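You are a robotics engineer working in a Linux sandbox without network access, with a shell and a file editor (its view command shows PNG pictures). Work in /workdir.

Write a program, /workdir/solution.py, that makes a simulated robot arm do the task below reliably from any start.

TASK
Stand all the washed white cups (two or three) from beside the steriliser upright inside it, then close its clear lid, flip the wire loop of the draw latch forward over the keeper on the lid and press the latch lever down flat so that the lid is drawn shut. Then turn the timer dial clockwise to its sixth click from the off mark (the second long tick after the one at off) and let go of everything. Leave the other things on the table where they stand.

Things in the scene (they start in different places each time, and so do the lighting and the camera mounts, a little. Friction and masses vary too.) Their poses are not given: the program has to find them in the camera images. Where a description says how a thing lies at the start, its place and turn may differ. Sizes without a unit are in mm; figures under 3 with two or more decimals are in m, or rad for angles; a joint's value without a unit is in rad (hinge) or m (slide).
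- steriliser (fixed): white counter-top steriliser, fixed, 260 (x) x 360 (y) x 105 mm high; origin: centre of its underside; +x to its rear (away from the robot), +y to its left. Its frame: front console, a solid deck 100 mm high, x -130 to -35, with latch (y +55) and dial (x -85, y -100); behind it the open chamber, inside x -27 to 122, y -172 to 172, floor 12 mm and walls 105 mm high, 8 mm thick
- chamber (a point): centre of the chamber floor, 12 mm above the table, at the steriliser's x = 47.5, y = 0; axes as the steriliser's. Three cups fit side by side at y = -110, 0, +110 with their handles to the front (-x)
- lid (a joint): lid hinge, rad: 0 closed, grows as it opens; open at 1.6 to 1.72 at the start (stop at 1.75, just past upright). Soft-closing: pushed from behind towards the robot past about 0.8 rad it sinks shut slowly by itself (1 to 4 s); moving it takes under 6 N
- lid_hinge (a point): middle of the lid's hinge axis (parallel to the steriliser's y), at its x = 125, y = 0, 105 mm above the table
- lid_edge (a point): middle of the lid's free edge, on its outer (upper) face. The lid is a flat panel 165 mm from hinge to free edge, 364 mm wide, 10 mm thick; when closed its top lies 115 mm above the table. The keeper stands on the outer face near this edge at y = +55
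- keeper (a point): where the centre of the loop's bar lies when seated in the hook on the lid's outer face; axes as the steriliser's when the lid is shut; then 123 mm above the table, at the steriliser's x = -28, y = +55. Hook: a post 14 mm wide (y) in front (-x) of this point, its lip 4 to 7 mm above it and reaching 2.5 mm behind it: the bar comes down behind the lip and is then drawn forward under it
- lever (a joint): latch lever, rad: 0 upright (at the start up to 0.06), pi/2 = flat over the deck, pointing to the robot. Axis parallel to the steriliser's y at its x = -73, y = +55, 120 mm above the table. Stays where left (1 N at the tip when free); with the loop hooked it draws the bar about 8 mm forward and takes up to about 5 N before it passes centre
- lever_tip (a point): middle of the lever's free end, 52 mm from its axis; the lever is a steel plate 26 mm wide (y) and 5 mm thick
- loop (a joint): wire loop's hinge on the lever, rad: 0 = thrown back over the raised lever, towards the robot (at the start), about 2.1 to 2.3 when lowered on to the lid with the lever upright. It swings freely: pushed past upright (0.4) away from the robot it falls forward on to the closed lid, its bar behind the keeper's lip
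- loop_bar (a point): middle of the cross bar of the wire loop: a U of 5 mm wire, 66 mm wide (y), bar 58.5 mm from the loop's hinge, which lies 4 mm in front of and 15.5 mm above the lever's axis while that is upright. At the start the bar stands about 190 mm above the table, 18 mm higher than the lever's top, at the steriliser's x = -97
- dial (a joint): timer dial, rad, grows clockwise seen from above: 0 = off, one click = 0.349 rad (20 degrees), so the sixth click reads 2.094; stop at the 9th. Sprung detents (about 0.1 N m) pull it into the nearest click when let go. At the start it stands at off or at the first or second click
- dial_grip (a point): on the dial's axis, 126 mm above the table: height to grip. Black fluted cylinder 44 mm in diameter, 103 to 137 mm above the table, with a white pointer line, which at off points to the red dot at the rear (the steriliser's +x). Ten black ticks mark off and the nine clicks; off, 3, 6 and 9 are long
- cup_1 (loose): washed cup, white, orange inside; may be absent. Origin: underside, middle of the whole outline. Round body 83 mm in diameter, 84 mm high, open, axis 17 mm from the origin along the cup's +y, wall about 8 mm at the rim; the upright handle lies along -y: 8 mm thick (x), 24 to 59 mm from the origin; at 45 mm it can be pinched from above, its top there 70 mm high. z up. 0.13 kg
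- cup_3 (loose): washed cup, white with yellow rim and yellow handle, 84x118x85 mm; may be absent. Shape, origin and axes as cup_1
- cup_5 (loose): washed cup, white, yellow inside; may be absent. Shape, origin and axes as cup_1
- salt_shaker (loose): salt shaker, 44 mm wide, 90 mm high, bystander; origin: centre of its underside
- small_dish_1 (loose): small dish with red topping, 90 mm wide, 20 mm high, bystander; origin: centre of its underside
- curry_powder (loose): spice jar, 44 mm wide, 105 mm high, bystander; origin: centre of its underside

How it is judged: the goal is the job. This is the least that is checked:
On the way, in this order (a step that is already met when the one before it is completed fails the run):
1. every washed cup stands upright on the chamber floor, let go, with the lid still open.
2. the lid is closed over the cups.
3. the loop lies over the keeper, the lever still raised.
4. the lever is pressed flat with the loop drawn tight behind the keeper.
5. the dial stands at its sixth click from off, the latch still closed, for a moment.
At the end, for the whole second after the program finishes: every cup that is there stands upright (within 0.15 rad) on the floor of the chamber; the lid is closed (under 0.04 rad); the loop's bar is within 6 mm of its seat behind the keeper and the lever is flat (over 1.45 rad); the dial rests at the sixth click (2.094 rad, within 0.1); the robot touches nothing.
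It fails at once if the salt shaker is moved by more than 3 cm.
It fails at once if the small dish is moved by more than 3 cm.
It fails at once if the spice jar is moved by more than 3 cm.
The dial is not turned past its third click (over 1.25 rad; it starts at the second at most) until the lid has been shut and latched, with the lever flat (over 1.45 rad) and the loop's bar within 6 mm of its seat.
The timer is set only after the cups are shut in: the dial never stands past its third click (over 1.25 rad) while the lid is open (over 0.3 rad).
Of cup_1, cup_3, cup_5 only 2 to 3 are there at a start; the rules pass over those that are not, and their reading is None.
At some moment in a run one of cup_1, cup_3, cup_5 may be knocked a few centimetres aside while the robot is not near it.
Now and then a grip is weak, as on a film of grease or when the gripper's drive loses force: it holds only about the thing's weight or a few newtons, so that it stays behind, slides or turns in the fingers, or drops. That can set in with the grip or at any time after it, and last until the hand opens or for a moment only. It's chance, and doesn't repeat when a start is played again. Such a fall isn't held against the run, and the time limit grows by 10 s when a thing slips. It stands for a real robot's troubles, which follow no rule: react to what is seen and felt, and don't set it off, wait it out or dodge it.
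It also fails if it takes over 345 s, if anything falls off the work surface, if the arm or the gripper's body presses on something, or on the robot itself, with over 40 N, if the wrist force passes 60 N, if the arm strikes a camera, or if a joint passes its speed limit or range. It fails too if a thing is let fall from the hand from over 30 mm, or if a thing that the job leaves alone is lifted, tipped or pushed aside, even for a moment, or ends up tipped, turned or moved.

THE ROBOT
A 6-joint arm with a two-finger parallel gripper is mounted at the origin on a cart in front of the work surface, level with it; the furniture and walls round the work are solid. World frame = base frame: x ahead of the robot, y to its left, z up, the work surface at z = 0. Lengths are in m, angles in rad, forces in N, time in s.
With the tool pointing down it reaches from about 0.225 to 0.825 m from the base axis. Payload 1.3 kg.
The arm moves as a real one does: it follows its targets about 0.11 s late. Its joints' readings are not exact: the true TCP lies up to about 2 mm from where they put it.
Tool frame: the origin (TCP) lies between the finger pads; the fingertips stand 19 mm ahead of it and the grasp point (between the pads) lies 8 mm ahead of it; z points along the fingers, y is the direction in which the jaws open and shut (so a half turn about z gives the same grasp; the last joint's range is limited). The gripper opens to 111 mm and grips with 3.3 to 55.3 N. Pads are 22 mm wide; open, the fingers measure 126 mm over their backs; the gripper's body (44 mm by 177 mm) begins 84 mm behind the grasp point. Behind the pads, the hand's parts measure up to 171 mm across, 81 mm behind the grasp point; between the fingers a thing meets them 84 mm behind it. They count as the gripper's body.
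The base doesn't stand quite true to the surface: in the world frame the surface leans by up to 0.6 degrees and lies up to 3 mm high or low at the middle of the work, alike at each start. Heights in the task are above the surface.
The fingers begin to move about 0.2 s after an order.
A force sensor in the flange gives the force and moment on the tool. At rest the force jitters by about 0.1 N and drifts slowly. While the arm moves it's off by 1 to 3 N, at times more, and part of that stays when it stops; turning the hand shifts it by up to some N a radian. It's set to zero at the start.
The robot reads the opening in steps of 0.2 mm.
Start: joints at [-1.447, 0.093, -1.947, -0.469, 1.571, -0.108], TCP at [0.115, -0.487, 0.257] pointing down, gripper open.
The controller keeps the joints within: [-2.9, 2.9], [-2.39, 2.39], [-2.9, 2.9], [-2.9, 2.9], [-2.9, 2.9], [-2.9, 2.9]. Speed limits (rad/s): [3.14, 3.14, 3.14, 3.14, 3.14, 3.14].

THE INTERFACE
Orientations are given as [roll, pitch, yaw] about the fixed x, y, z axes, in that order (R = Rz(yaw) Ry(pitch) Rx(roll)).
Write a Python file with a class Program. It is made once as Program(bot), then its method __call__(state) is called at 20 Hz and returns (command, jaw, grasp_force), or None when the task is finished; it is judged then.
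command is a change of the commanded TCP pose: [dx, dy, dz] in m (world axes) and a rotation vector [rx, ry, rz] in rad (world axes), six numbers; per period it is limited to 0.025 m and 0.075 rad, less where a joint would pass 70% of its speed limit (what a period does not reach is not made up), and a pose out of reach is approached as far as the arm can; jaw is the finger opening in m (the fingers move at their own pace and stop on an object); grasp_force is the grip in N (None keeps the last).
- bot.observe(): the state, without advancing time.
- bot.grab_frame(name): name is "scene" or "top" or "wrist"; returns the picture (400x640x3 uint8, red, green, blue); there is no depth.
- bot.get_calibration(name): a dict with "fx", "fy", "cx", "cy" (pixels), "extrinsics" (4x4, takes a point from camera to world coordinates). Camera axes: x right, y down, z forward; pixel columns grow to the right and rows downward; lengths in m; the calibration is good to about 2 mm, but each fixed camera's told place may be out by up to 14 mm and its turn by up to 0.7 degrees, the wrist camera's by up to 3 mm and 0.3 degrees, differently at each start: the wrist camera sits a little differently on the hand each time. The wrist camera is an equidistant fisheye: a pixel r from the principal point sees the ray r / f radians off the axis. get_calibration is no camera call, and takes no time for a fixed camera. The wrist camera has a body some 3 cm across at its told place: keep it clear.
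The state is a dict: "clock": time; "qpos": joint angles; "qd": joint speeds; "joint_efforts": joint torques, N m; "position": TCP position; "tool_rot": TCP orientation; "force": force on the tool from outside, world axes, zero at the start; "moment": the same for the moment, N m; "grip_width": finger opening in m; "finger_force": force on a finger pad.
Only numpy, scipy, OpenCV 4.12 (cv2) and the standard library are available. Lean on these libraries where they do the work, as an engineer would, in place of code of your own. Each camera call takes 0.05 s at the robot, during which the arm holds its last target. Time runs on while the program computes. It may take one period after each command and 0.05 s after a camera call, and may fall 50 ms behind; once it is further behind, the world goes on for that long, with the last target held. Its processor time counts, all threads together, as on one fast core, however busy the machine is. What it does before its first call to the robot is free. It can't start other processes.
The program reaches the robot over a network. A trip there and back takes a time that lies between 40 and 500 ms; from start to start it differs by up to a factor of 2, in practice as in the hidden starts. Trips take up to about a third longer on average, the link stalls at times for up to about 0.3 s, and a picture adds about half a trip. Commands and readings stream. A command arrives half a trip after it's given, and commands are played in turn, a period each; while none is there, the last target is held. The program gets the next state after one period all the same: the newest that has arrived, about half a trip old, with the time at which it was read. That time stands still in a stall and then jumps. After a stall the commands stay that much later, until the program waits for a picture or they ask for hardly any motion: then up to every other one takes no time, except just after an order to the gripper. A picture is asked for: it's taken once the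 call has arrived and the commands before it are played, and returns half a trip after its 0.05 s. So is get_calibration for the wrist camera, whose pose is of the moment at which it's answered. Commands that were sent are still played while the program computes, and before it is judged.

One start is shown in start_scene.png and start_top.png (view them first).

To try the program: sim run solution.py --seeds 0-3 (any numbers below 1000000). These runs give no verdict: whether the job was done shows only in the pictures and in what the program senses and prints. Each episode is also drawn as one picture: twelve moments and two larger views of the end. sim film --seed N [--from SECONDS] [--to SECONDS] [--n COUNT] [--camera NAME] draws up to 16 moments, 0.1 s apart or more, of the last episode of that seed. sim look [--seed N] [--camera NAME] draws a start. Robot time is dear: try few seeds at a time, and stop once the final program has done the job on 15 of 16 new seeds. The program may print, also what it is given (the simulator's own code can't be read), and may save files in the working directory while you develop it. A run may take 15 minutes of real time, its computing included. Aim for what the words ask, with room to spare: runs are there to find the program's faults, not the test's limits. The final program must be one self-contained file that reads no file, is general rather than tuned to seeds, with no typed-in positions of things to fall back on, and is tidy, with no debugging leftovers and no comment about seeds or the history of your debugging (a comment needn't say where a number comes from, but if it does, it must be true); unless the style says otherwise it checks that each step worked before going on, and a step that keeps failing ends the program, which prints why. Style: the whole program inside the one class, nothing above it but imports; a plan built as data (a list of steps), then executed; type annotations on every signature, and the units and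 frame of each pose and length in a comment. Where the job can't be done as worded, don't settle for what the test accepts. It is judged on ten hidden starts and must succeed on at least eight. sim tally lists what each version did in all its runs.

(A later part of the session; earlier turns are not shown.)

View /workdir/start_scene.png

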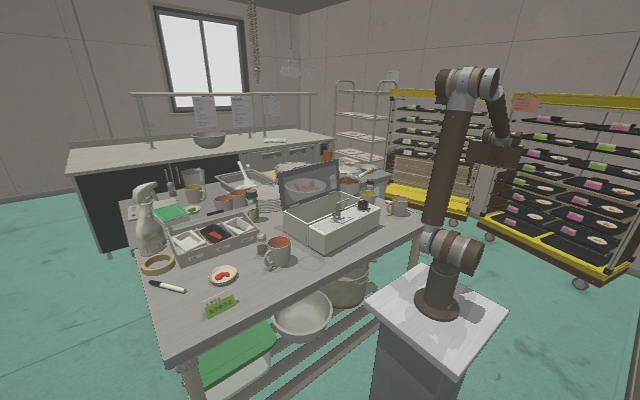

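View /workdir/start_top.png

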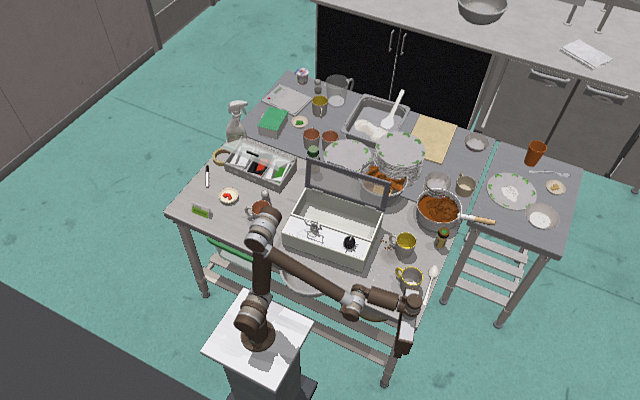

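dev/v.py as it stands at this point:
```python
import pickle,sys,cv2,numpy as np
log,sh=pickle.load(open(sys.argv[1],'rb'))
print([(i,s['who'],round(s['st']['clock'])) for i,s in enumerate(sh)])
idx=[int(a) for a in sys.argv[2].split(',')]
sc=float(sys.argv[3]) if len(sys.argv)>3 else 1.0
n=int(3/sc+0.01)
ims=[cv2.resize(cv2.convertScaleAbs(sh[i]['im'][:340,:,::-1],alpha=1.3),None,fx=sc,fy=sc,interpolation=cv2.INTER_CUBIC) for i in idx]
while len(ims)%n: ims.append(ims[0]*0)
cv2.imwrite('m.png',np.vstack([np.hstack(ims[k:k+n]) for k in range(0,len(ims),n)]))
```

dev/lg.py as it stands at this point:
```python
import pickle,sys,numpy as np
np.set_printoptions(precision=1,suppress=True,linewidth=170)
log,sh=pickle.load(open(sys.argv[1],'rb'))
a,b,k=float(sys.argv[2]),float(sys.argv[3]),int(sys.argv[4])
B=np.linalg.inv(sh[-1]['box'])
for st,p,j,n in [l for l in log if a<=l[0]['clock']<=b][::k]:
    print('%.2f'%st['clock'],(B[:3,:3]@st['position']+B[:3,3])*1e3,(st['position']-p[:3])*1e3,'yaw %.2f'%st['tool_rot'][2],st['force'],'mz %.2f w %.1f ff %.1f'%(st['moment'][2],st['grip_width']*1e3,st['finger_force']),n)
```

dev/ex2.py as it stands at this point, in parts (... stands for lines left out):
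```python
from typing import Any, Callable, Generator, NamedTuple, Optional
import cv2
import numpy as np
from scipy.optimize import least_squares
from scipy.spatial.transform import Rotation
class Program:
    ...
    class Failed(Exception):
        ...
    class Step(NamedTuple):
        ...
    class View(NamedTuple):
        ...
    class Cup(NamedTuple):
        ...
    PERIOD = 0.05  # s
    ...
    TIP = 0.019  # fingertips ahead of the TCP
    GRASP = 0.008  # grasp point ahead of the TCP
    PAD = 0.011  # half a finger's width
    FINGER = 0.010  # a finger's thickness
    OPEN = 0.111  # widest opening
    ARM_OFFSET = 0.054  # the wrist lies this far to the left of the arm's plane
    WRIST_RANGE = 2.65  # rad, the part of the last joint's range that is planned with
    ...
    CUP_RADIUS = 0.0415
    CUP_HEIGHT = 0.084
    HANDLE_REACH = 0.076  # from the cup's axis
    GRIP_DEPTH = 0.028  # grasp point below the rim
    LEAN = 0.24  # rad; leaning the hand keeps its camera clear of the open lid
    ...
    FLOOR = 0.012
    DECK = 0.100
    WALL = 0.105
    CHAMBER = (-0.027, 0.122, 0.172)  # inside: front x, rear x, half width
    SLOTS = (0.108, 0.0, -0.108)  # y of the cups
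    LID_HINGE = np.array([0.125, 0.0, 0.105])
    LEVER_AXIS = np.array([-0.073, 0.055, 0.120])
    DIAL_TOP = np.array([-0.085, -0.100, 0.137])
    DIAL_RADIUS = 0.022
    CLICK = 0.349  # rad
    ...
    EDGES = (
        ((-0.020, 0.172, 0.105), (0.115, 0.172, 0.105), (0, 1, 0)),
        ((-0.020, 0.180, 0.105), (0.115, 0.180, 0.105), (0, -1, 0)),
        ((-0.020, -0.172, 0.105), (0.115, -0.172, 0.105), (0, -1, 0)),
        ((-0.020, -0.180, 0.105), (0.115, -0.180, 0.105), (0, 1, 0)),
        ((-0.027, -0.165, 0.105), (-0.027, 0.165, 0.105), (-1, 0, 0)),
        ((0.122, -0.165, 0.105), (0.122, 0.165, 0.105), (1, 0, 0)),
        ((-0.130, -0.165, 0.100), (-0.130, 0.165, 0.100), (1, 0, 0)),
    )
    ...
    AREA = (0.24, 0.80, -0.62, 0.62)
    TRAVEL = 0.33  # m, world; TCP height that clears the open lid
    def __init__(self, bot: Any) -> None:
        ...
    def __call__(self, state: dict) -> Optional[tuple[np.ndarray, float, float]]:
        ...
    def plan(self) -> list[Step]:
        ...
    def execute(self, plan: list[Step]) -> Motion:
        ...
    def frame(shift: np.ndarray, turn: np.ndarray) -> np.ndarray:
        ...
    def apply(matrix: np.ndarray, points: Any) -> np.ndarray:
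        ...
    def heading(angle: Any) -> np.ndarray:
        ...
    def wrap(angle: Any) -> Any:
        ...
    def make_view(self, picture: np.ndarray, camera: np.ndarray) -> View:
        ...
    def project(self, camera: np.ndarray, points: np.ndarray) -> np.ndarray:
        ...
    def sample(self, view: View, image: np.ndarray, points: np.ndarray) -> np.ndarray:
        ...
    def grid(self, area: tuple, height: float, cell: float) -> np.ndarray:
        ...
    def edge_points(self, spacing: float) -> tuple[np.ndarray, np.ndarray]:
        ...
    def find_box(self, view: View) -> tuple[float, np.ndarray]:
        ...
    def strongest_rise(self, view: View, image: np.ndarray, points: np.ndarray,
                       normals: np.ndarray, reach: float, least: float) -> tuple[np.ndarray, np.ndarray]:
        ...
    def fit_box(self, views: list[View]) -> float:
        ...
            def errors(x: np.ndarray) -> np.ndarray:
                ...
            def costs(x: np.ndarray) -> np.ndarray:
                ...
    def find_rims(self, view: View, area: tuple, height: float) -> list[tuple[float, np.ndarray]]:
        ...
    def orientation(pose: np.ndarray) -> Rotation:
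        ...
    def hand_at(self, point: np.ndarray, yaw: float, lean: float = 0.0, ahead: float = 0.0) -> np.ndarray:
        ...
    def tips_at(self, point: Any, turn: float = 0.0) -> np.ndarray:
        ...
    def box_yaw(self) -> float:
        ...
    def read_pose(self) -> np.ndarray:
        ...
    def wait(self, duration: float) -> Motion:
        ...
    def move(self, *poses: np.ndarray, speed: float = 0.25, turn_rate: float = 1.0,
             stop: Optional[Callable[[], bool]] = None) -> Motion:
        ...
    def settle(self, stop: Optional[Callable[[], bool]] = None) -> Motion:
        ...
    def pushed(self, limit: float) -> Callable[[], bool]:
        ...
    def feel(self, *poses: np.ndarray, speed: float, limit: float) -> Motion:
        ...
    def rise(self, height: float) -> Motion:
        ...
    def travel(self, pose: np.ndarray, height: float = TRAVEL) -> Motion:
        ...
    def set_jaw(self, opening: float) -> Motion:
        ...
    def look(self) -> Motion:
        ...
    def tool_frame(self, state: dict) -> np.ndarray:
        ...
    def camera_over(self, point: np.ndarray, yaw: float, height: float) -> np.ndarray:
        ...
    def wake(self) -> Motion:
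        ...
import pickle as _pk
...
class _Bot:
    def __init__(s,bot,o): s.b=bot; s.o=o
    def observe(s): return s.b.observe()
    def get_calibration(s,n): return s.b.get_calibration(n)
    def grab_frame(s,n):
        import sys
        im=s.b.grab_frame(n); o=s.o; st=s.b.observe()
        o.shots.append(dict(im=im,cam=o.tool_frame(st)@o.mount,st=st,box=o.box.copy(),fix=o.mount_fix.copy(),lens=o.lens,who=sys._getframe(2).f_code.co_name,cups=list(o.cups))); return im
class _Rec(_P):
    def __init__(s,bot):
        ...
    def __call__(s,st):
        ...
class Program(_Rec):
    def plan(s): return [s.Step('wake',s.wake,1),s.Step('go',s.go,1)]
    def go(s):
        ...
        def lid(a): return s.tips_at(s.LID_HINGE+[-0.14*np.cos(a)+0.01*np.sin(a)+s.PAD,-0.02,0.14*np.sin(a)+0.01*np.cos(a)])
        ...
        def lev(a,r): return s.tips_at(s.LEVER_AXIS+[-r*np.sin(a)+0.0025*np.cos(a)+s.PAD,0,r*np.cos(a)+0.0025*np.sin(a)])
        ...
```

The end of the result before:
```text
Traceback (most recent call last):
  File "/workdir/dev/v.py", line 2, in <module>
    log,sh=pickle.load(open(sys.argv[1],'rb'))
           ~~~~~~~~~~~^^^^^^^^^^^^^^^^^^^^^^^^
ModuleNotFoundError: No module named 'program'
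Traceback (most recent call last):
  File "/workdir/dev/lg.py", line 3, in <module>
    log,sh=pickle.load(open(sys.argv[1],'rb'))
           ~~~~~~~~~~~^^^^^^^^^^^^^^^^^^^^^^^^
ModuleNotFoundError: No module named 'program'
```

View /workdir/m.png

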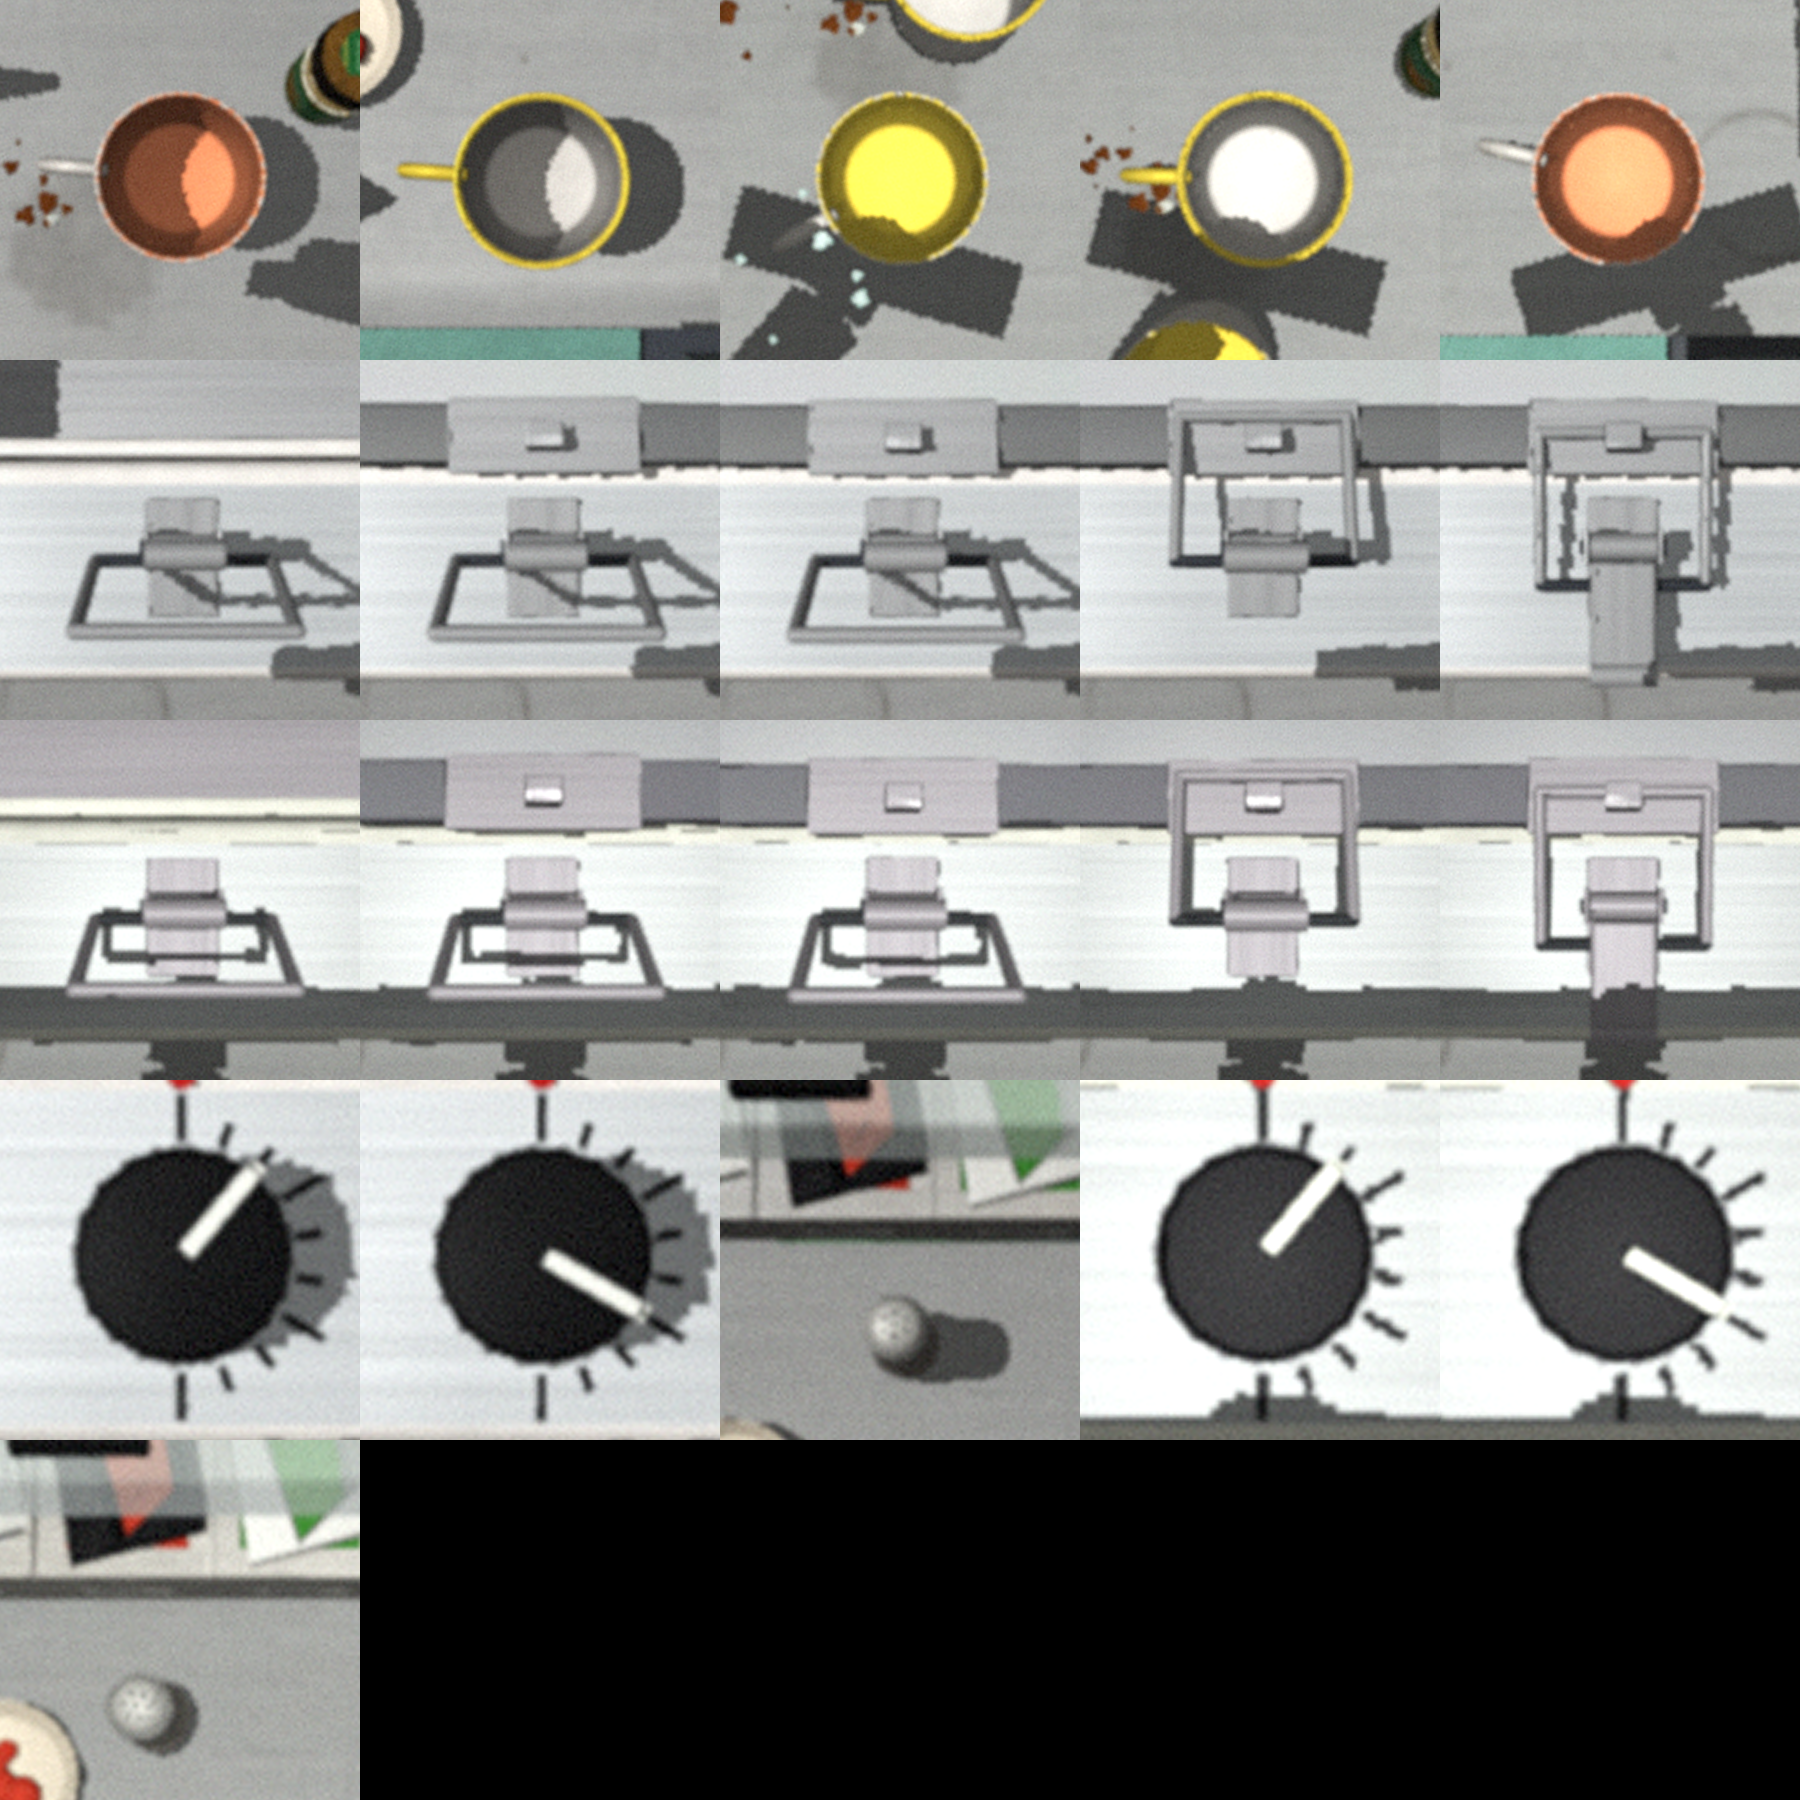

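```bash
cd /workdir; cat > dev/program.py <<'E'
class Program:
    class Cup(tuple):
        def __new__(c,*a): return tuple.__new__(c,a)
_P=Program
E
sed -i 's/cups=list(o.cups)/cups=[tuple(c) for c in o.cups]/' dev/rec.txt
python3 dev/v.py d/a_59990.pkl 2,5,6,7,8,9,10,11,12,13,14,15,16,17,18; python3 dev/lg.py d/a_59990.pkl 28 50 5
```

View /workdir/m.png

```text
[(0, 'scan', 6), (1, 'scan', 9), (2, 'scan', 11), (3, 'survey', 15), (4, 'survey', 18), (5, 'inspect', 22), (6, 'inspect', 25), (7, 'pick', 28), (8, 'check_hold', 32), (9, 'check_hold', 37), (10, 'see_chamber', 46), (11, 'inspect', 49), (12, 'inspect', 52), (13, 'pick', 54), (14, 'check_hold', 59), (15, 'check_hold', 63), (16, 'see_chamber', 72), (17, 'close_lid', 81), (18, 'close_lid', 81), (19, 'see_loop_down', 87), (20, 'see_loop_down', 95), (21, 'see_dial', 97), (22, 'see_dial', 108)]
28.04 [-173.6  329.7  138.2] [-0.4  0.6 11.5] yaw 1.40 [-3.8  7.5  1.3] mz 0.10 w 97.0 ff 0.0 load_cup/pick/feel/move
28.25 [-173.7  329.1  131.8] [-0.7  0.6 17.2] yaw 1.39 [-4.   7.   1.1] mz 0.12 w 97.0 ff 0.0 load_cup/pick/feel/move
28.53 [-173.1  328.5  119.1] [-0.1 -0.  16.6] yaw 1.40 [-3.8  7.4  1.7] mz 0.14 w 97.0 ff 0.0 load_cup/pick/feel/move
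28.78 [-173.1  328.5  107.5] [-0.  -0.1 17.1] yaw 1.40 [-3.4  7.5  1.9] mz 0.13 w 97.0 ff 0.0 load_cup/pick/feel/move
29.02 [-173.1  328.5   96.2] [-0.  -0.1 17.9] yaw 1.40 [-3.6  7.5  1.4] mz 0.13 w 97.0 ff 0.0 load_cup/pick/feel/move
29.28 [-173.2  328.5   83.3] [-0.  -0.1 16.6] yaw 1.40 [-4.3  7.5  1.3] mz 0.12 w 97.0 ff 0.0 load_cup/pick/feel/move
29.52 [-173.3  328.5   71.6] [-0.  -0.1  7.9] yaw 1.40 [-4.1  7.5  1.2] mz 0.13 w 97.0 ff 0.0 load_cup/pick/feel/settle
29.79 [-173.4  328.5   64. ] [-0.1 -0.1  0.2] yaw 1.40 [-4.2  7.4  1.1] mz 0.12 w 97.0 ff 0.0 load_cup/pick/feel/settle
30.03 [-173.3  328.5   63.9] [ 0.  -0.   0.1] yaw 1.40 [-4.2  7.4  1.2] mz 0.11 w 97.0 ff 0.0 load_cup/pick/set_jaw
30.28 [-173.3  328.6   63.9] [-0.  -0.   0.1] yaw 1.40 [-4.1  7.2  1.2] mz 0.11 w 97.0 ff 0.0 load_cup/pick/set_jaw
30.53 [-173.3  328.5   63.9] [ 0.1 -0.1  0.2] yaw 1.40 [-3.9  7.5  1.2] mz 0.10 w 80.6 ff 20.0 load_cup/pick/set_jaw
30.79 [-173.3  328.5   63.9] [ 0.1 -0.1 -1.3] yaw 1.40 [-4.   7.3  1.7] mz 0.12 w 80.6 ff 20.0 load_cup/pick/move
31.04 [-173.3  328.5   63.9] [  0.1  -0.1 -11.8] yaw 1.40 [-4.   7.4  1.4] mz 0.10 w 80.6 ff 20.0 load_cup/pick/move
31.28 [-175.4  326.8   65.8] [ -2.2  -1.6 -12.9] yaw 1.39 [-4.2  7.2 -1. ] mz 0.13 w 80.6 ff 20.0 load_cup/pick/check_hold/look/settle
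31.53 [-175.2  326.9   75.9] [-2.1 -1.6 -2.9] yaw 1.40 [-4.   7.5 -0.6] mz 0.13 w 80.6 ff 20.0 load_cup/pick/check_hold/look/settle
31.76 [-174.1  327.7   77.8] [-1.  -0.8 -1. ] yaw 1.40 [-4.   7.6 -0.5] mz 0.13 w 80.6 ff 20.0 load_cup/pick/check_hold/look/settle
32.38 [-173.3  328.4   78.8] [ -0.1  -0.1 -20.1] yaw 1.40 [-4.2  7.7 -0.6] mz 0.14 w 80.6 ff 20.0 load_cup/place/move
32.62 [-174.   327.8   84.3] [ -0.8  -0.7 -63.5] yaw 1.40 [-4.1  7.4 -1.7] mz 0.12 w 80.6 ff 20.0 load_cup/place/move
32.88 [-173.1  328.4  127. ] [ -1.9   0.8 -67.3] yaw 1.40 [-4.3  7.8  0.6] mz 0.12 w 80.6 ff 20.0 load_cup/place/move
33.12 [-173.   328.3  176. ] [-27.9  14.2 -28.9] yaw 1.39 [-4.9  7.5 -0.4] mz 0.13 w 80.6 ff 20.0 load_cup/place/move
33.37 [-159.8  323.4  204.7] [-48.   25.7  -0.2] yaw 1.30 [-4.3  8.1 -0.2] mz 0.13 w 80.6 ff 20.0 load_cup/place/move
33.62 [-128.   308.   209.1] [-50.2  25.2   4.4] yaw 1.06 [-2.8  8.  -0.2] mz 0.12 w 80.6 ff 20.0 load_cup/place/move
33.87 [-94.2 293.2 209. ] [-50.3  25.3   4.6] yaw 0.81 [-2.   7.9 -0.1] mz 0.15 w 80.6 ff 20.0 load_cup/place/move
34.11 [-61.  279.3 209.4] [-51.   26.3   5.1] yaw 0.57 [-2.2  7.2 -1.2] mz 0.12 w 80.6 ff 20.0 load_cup/place/move
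34.37 [-25.9 264.7 209.8] [-47.3  28.7   5.7] yaw 0.32 [-0.8  5.9  0.1] mz 0.11 w 80.6 ff 20.0 load_cup/place/move
34.62 [  7.  251.6 209.5] [-18.8  56.4   5.6] yaw 0.07 [0.2 6.3 0.6] mz 0.10 w 80.6 ff 20.0 load_cup/place/move
34.88 [ 29.7 218.7 208.2] [ 5.1 71.1  4.4] yaw -0.07 [ 1.5  4.7 -0.4] mz 0.09 w 80.6 ff 20.0 load_cup/place/move
35.12 [ 30.8 171.4 203.2] [ 5.5 61.2 -0.6] yaw -0.08 [1.1 4.9 0.3] mz 0.11 w 80.6 ff 20.0 load_cup/place/move
35.38 [ 31.4 121.5 203.3] [ 2.7 13.3 -0.5] yaw -0.08 [ 1.1  6.5 -0.2] mz 0.10 w 80.6 ff 20.0 load_cup/place/check_hold/look/settle
35.62 [ 30.1 108.6 203.6] [ 0.4  0.5 -0.2] yaw -0.07 [ 0.7  4.8 -0.3] mz 0.09 w 80.4 ff 20.0 load_cup/place/check_hold/look/settle
35.87 [ 30.5 105.6 203.8] [ 0.6 -2.5  0. ] yaw -0.08 [ 0.5  5.7 -0.2] mz 0.09 w 80.4 ff 20.0 load_cup/place/check_hold/look/settle
36.10 [ 30.3 106.3 203.8] [ 0.5 -1.7 -0. ] yaw -0.08 [ 0.4  6.2 -0.5] mz 0.13 w 80.6 ff 20.0 load_cup/place/check_hold/look/settle
36.37 [ 30.1 106.9 203.7] [ 0.3 -1.2 -0. ] yaw -0.07 [ 0.6  5.1 -0.2] mz 0.10 w 80.6 ff 20.0 load_cup/place/check_hold/look/settle
36.95 [ 29.8 106.9 203.4] [ 0.  -1.1 -0.2] yaw -0.07 [ 0.8  5.1 -0.3] mz 0.11 w 80.6 ff 20.0 load_cup/place/feel/move
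37.19 [ 29.8 106.9 203.5] [ 0.2 -1.3 10.1] yaw -0.07 [ 0.8  5.4 -0.1] mz 0.10 w 80.6 ff 20.0 load_cup/place/feel/move
37.46 [ 30.2 106.8 203.6] [ 0.8 -1.4 27.7] yaw -0.07 [0.8 5.5 0.9] mz 0.11 w 80.4 ff 20.0 load_cup/place/feel/move
37.71 [ 29.3 107.5 184.8] [ 0.  -0.6 26.4] yaw -0.07 [ 0.4  6.  -0.2] mz 0.09 w 80.6 ff 20.0 load_cup/place/feel/move
37.97 [ 29.1 108.1 164.9] [-0.  -0.1 23.9] yaw -0.07 [ 0.6  5.6 -0.2] mz 0.09 w 80.6 ff 20.0 load_cup/place/feel/move
38.22 [ 29.  108.1 147.1] [-0.  -0.  23.5] yaw -0.07 [ 1.   5.4 -0.6] mz 0.08 w 80.6 ff 20.0 load_cup/place/feel/move
38.47 [ 28.8 108.1 129.7] [-0.1 -0.  23.5] yaw -0.07 [ 0.4  6.2 -0.1] mz 0.09 w 80.6 ff 20.0 load_cup/place/feel/move
38.72 [ 28.7 108.2 112.8] [-0.1  0.  23.9] yaw -0.07 [0.5 5.8 0.4] mz 0.11 w 80.6 ff 20.0 load_cup/place/feel/move
38.92 [ 28.7 108.1  98.9] [ 0.  -0.  17.2] yaw -0.07 [ 0.4  5.6 -0.3] mz 0.09 w 80.6 ff 20.0 load_cup/place/feel/move
39.21 [ 28.2 108.   83.7] [-0.4 -0.1  1.9] yaw -0.07 [ 0.4  5.8 -0.4] mz 0.09 w 80.6 ff 20.0 load_cup/place/feel/settle
39.45 [ 28.6 108.1  82.3] [ 0.  -0.   0.5] yaw -0.07 [ 0.1  5.8 -0.5] mz 0.10 w 80.6 ff 20.0 load_cup/place/feel/settle
39.72 [ 28.8 108.2  82.1] [0.2 0.  0.7] yaw -0.07 [0.5 5.6 0. ] mz 0.09 w 80.6 ff 20.0 load_cup/place/probe
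39.97 [ 28.3 108.1  81.7] [-0.3 -0.   2.3] yaw -0.07 [ 0.4  5.6 -0.2] mz 0.09 w 80.6 ff 20.0 load_cup/place/probe
40.20 [ 28.5 108.1  80.5] [-0.1 -0.   2.4] yaw -0.07 [ 0.5  5.9 -0. ] mz 0.11 w 80.6 ff 20.0 load_cup/place/probe
40.48 [ 28.6 108.2  78.7] [-0.   0.   2.1] yaw -0.07 [0.4 5.7 0.1] mz 0.10 w 80.6 ff 20.0 load_cup/place/probe
40.72 [ 28.4 108.1  76.8] [-0.2 -0.   2.2] yaw -0.07 [ 0.9  5.8 -0.2] mz 0.11 w 80.6 ff 20.0 load_cup/place/probe
40.94 [ 28.5 108.1  75.5] [-0.1 -0.   2.1] yaw -0.07 [0.7 5.6 0.2] mz 0.11 w 80.6 ff 20.0 load_cup/place/probe
41.20 [ 28.8 108.2  74. ] [0.2 0.  2.2] yaw -0.07 [0.9 5.6 0.2] mz 0.09 w 80.6 ff 20.0 load_cup/place/probe
41.46 [ 28.7 108.1  72.8] [ 0.1 -0.   2.2] yaw -0.07 [-0.   5.5  2.2] mz 0.08 w 80.4 ff 20.0 load_cup/place/probe
41.72 [ 29.2 108.6  72.5] [0.7 0.4 1.9] yaw -0.07 [0.1 5.5 4.6] mz 0.07 w 80.4 ff 20.0 load_cup/place/release/set_jaw
41.96 [ 29.5 108.9  72.5] [1.  0.7 1.9] yaw -0.06 [0.2 5.2 6.6] mz 0.08 w 80.4 ff 20.0 load_cup/place/release/set_jaw
42.21 [ 26.6 111.8  69. ] [-1.7  3.8 -4.2] yaw -0.07 [0.3 5.3 1.2] mz 0.10 w 91.9 ff 0.0 load_cup/place/release/move
42.45 [ 27.1 110.2  69.1] [ -1.3   2.2 -24.6] yaw -0.07 [0.8 5.7 1.4] mz 0.11 w 91.9 ff 0.0 load_cup/place/release/move
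42.71 [ 25.4 108.   77.7] [ -3.2   0.  -39.1] yaw -0.07 [0.7 5.7 1.6] mz 0.10 w 91.9 ff 0.0 load_cup/place/release/move
42.98 [ 27.4 107.9 106.3] [ -1.4  -0.1 -24.1] yaw -0.07 [0.9 5.3 1.2] mz 0.10 w 91.9 ff 0.0 load_cup/place/release/move
43.21 [ 28.7 108.1 127. ] [ -0.2  -0.1 -18.3] yaw -0.07 [0.5 6.  1.2] mz 0.08 w 91.9 ff 0.0 load_cup/see_chamber/travel/move
43.44 [ 28.  107.8 131.4] [ -0.9  -0.3 -72.6] yaw -0.07 [0.5 5.9 0.3] mz 0.09 w 91.9 ff 0.0 load_cup/see_chamber/travel/move
43.70 [ 28.7 107.9 173.5] [ -0.4  -0.2 -91.5] yaw -0.07 [0.1 4.9 1.3] mz 0.10 w 91.9 ff 0.0 load_cup/see_chamber/travel/move
43.97 [ 29.2 107.9 238.9] [  2.1   3.2 -83. ] yaw -0.07 [0.9 6.1 1.7] mz 0.09 w 91.9 ff 0.0 load_cup/see_chamber/travel/move
44.17 [ 29.2 107.9 289.6] [ 30.7  43.3 -44. ] yaw -0.07 [0.5 5.1 1.7] mz 0.10 w 91.9 ff 0.0 load_cup/see_chamber/travel/move
44.47 [ 14.   83.5 333. ] [47.8 67.8 -0.7] yaw -0.07 [1.4 6.5 1.6] mz 0.10 w 91.9 ff 0.0 load_cup/see_chamber/travel/move
44.71 [-13.4  34.  338.9] [25.4 32.3  5. ] yaw -0.07 [ 0.7  5.6 -0.2] mz 0.09 w 91.9 ff 0.0 load_cup/see_chamber/look/settle
44.97 [-33.3  -3.2 338.5] [ 3.  -3.5  4.6] yaw -0.08 [ 1.8  5.  -0.3] mz 0.09 w 91.9 ff 0.0 load_cup/see_chamber/look/settle
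45.22 [-36.1   0.7 335.8] [0.4 0.7 1.8] yaw -0.07 [1.4 5.3 0.7] mz 0.09 w 100.6 ff 0.0 load_cup/see_chamber/look/settle
45.81 [-36.8   0.2 334.8] [0.6 2.6 0.8] yaw -0.07 [1.8 5.3 0.6] mz 0.09 w 111.1 ff 0.0 load_cup/inspect/travel/move
46.05 [-36.8   0.2 334.7] [16.5 47.2  0.7] yaw -0.07 [1.8 5.5 0.7] mz 0.10 w 111.1 ff 0.0 load_cup/inspect/travel/move
46.29 [-42.2 -19.7 331.6] [30.7 86.4 -2.4] yaw -0.08 [1.8 6.4 0.4] mz 0.09 w 111.1 ff 0.0 load_cup/inspect/travel/move
46.56 [-59.  -82.4 332.4] [30.4 83.8 -1.7] yaw -0.11 [0.9 5.6 1.1] mz 0.10 w 111.1 ff 0.0 load_cup/inspect/travel/move
46.81 [ -75.8 -142.6  332.6] [30.4 83.6 -1.6] yaw -0.15 [ 2.   4.7 -0.5] mz 0.09 w 111.1 ff 0.0 load_cup/inspect/travel/move
47.07 [ -93.6 -204.5  332.7] [29.3 81.8 -1.6] yaw -0.18 [1.8 6.  0.2] mz 0.10 w 111.1 ff 0.0 load_cup/inspect/travel/move
47.32 [-113.7 -262.3  331.3] [26.1 84.3 -3.2] yaw -0.21 [1.3 5.9 1.2] mz 0.09 w 111.1 ff 0.0 load_cup/inspect/travel/move
47.56 [-129.9 -319.7  331.4] [26.8 86.8 -3. ] yaw -0.25 [3.6 5.1 0.4] mz 0.09 w 111.1 ff 0.0 load_cup/inspect/travel/move
47.82 [-146.7 -381.4  331.6] [16.5 56.7 27.3] yaw -0.28 [2.4 4.2 0.4] mz 0.08 w 111.1 ff 0.0 load_cup/inspect/travel/move
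48.06 [-165.4 -435.7  322.5] [-5.9  4.  65.3] yaw -0.32 [0.3 0.2 0.8] mz 0.07 w 110.9 ff 0.0 load_cup/inspect/travel/move
48.31 [-164.1 -442.2  273.4] [-4.8 -2.5 18.6] yaw -0.32 [ 1.5  3.9 -0.6] mz 0.08 w 111.1 ff 0.0 load_cup/inspect/look/settle
48.57 [-163.2 -442.7  256.7] [-3.8 -3.   2. ] yaw -0.32 [1.9 3.9 0.7] mz 0.07 w 111.1 ff 0.0 load_cup/inspect/look/settle
48.81 [-161.6 -441.3  255.4] [-2.1 -1.8  0.7] yaw -0.31 [1.9 4.2 0.5] mz 0.07 w 111.1 ff 0.0 load_cup/inspect/look/settle
49.38 [-159.7 -439.4  254.7] [-0.5 -0.4  0. ] yaw -0.31 [2.  4.3 0.6] mz 0.07 w 111.1 ff 0.0 load_cup/inspect/move
49.64 [-159.5 -439.3  254.7] [-9.1 -8.6 -0. ] yaw -0.31 [1.5 3.6 0.5] mz 0.07 w 111.1 ff 0.0 load_cup/inspect/move
49.88 [-154.7 -434.1  254.2] [-15.5 -14.7  -0.4] yaw -0.42 [1.6 3.7 0.4] mz 0.05 w 111.1 ff 0.0 load_cup/inspect/move
```

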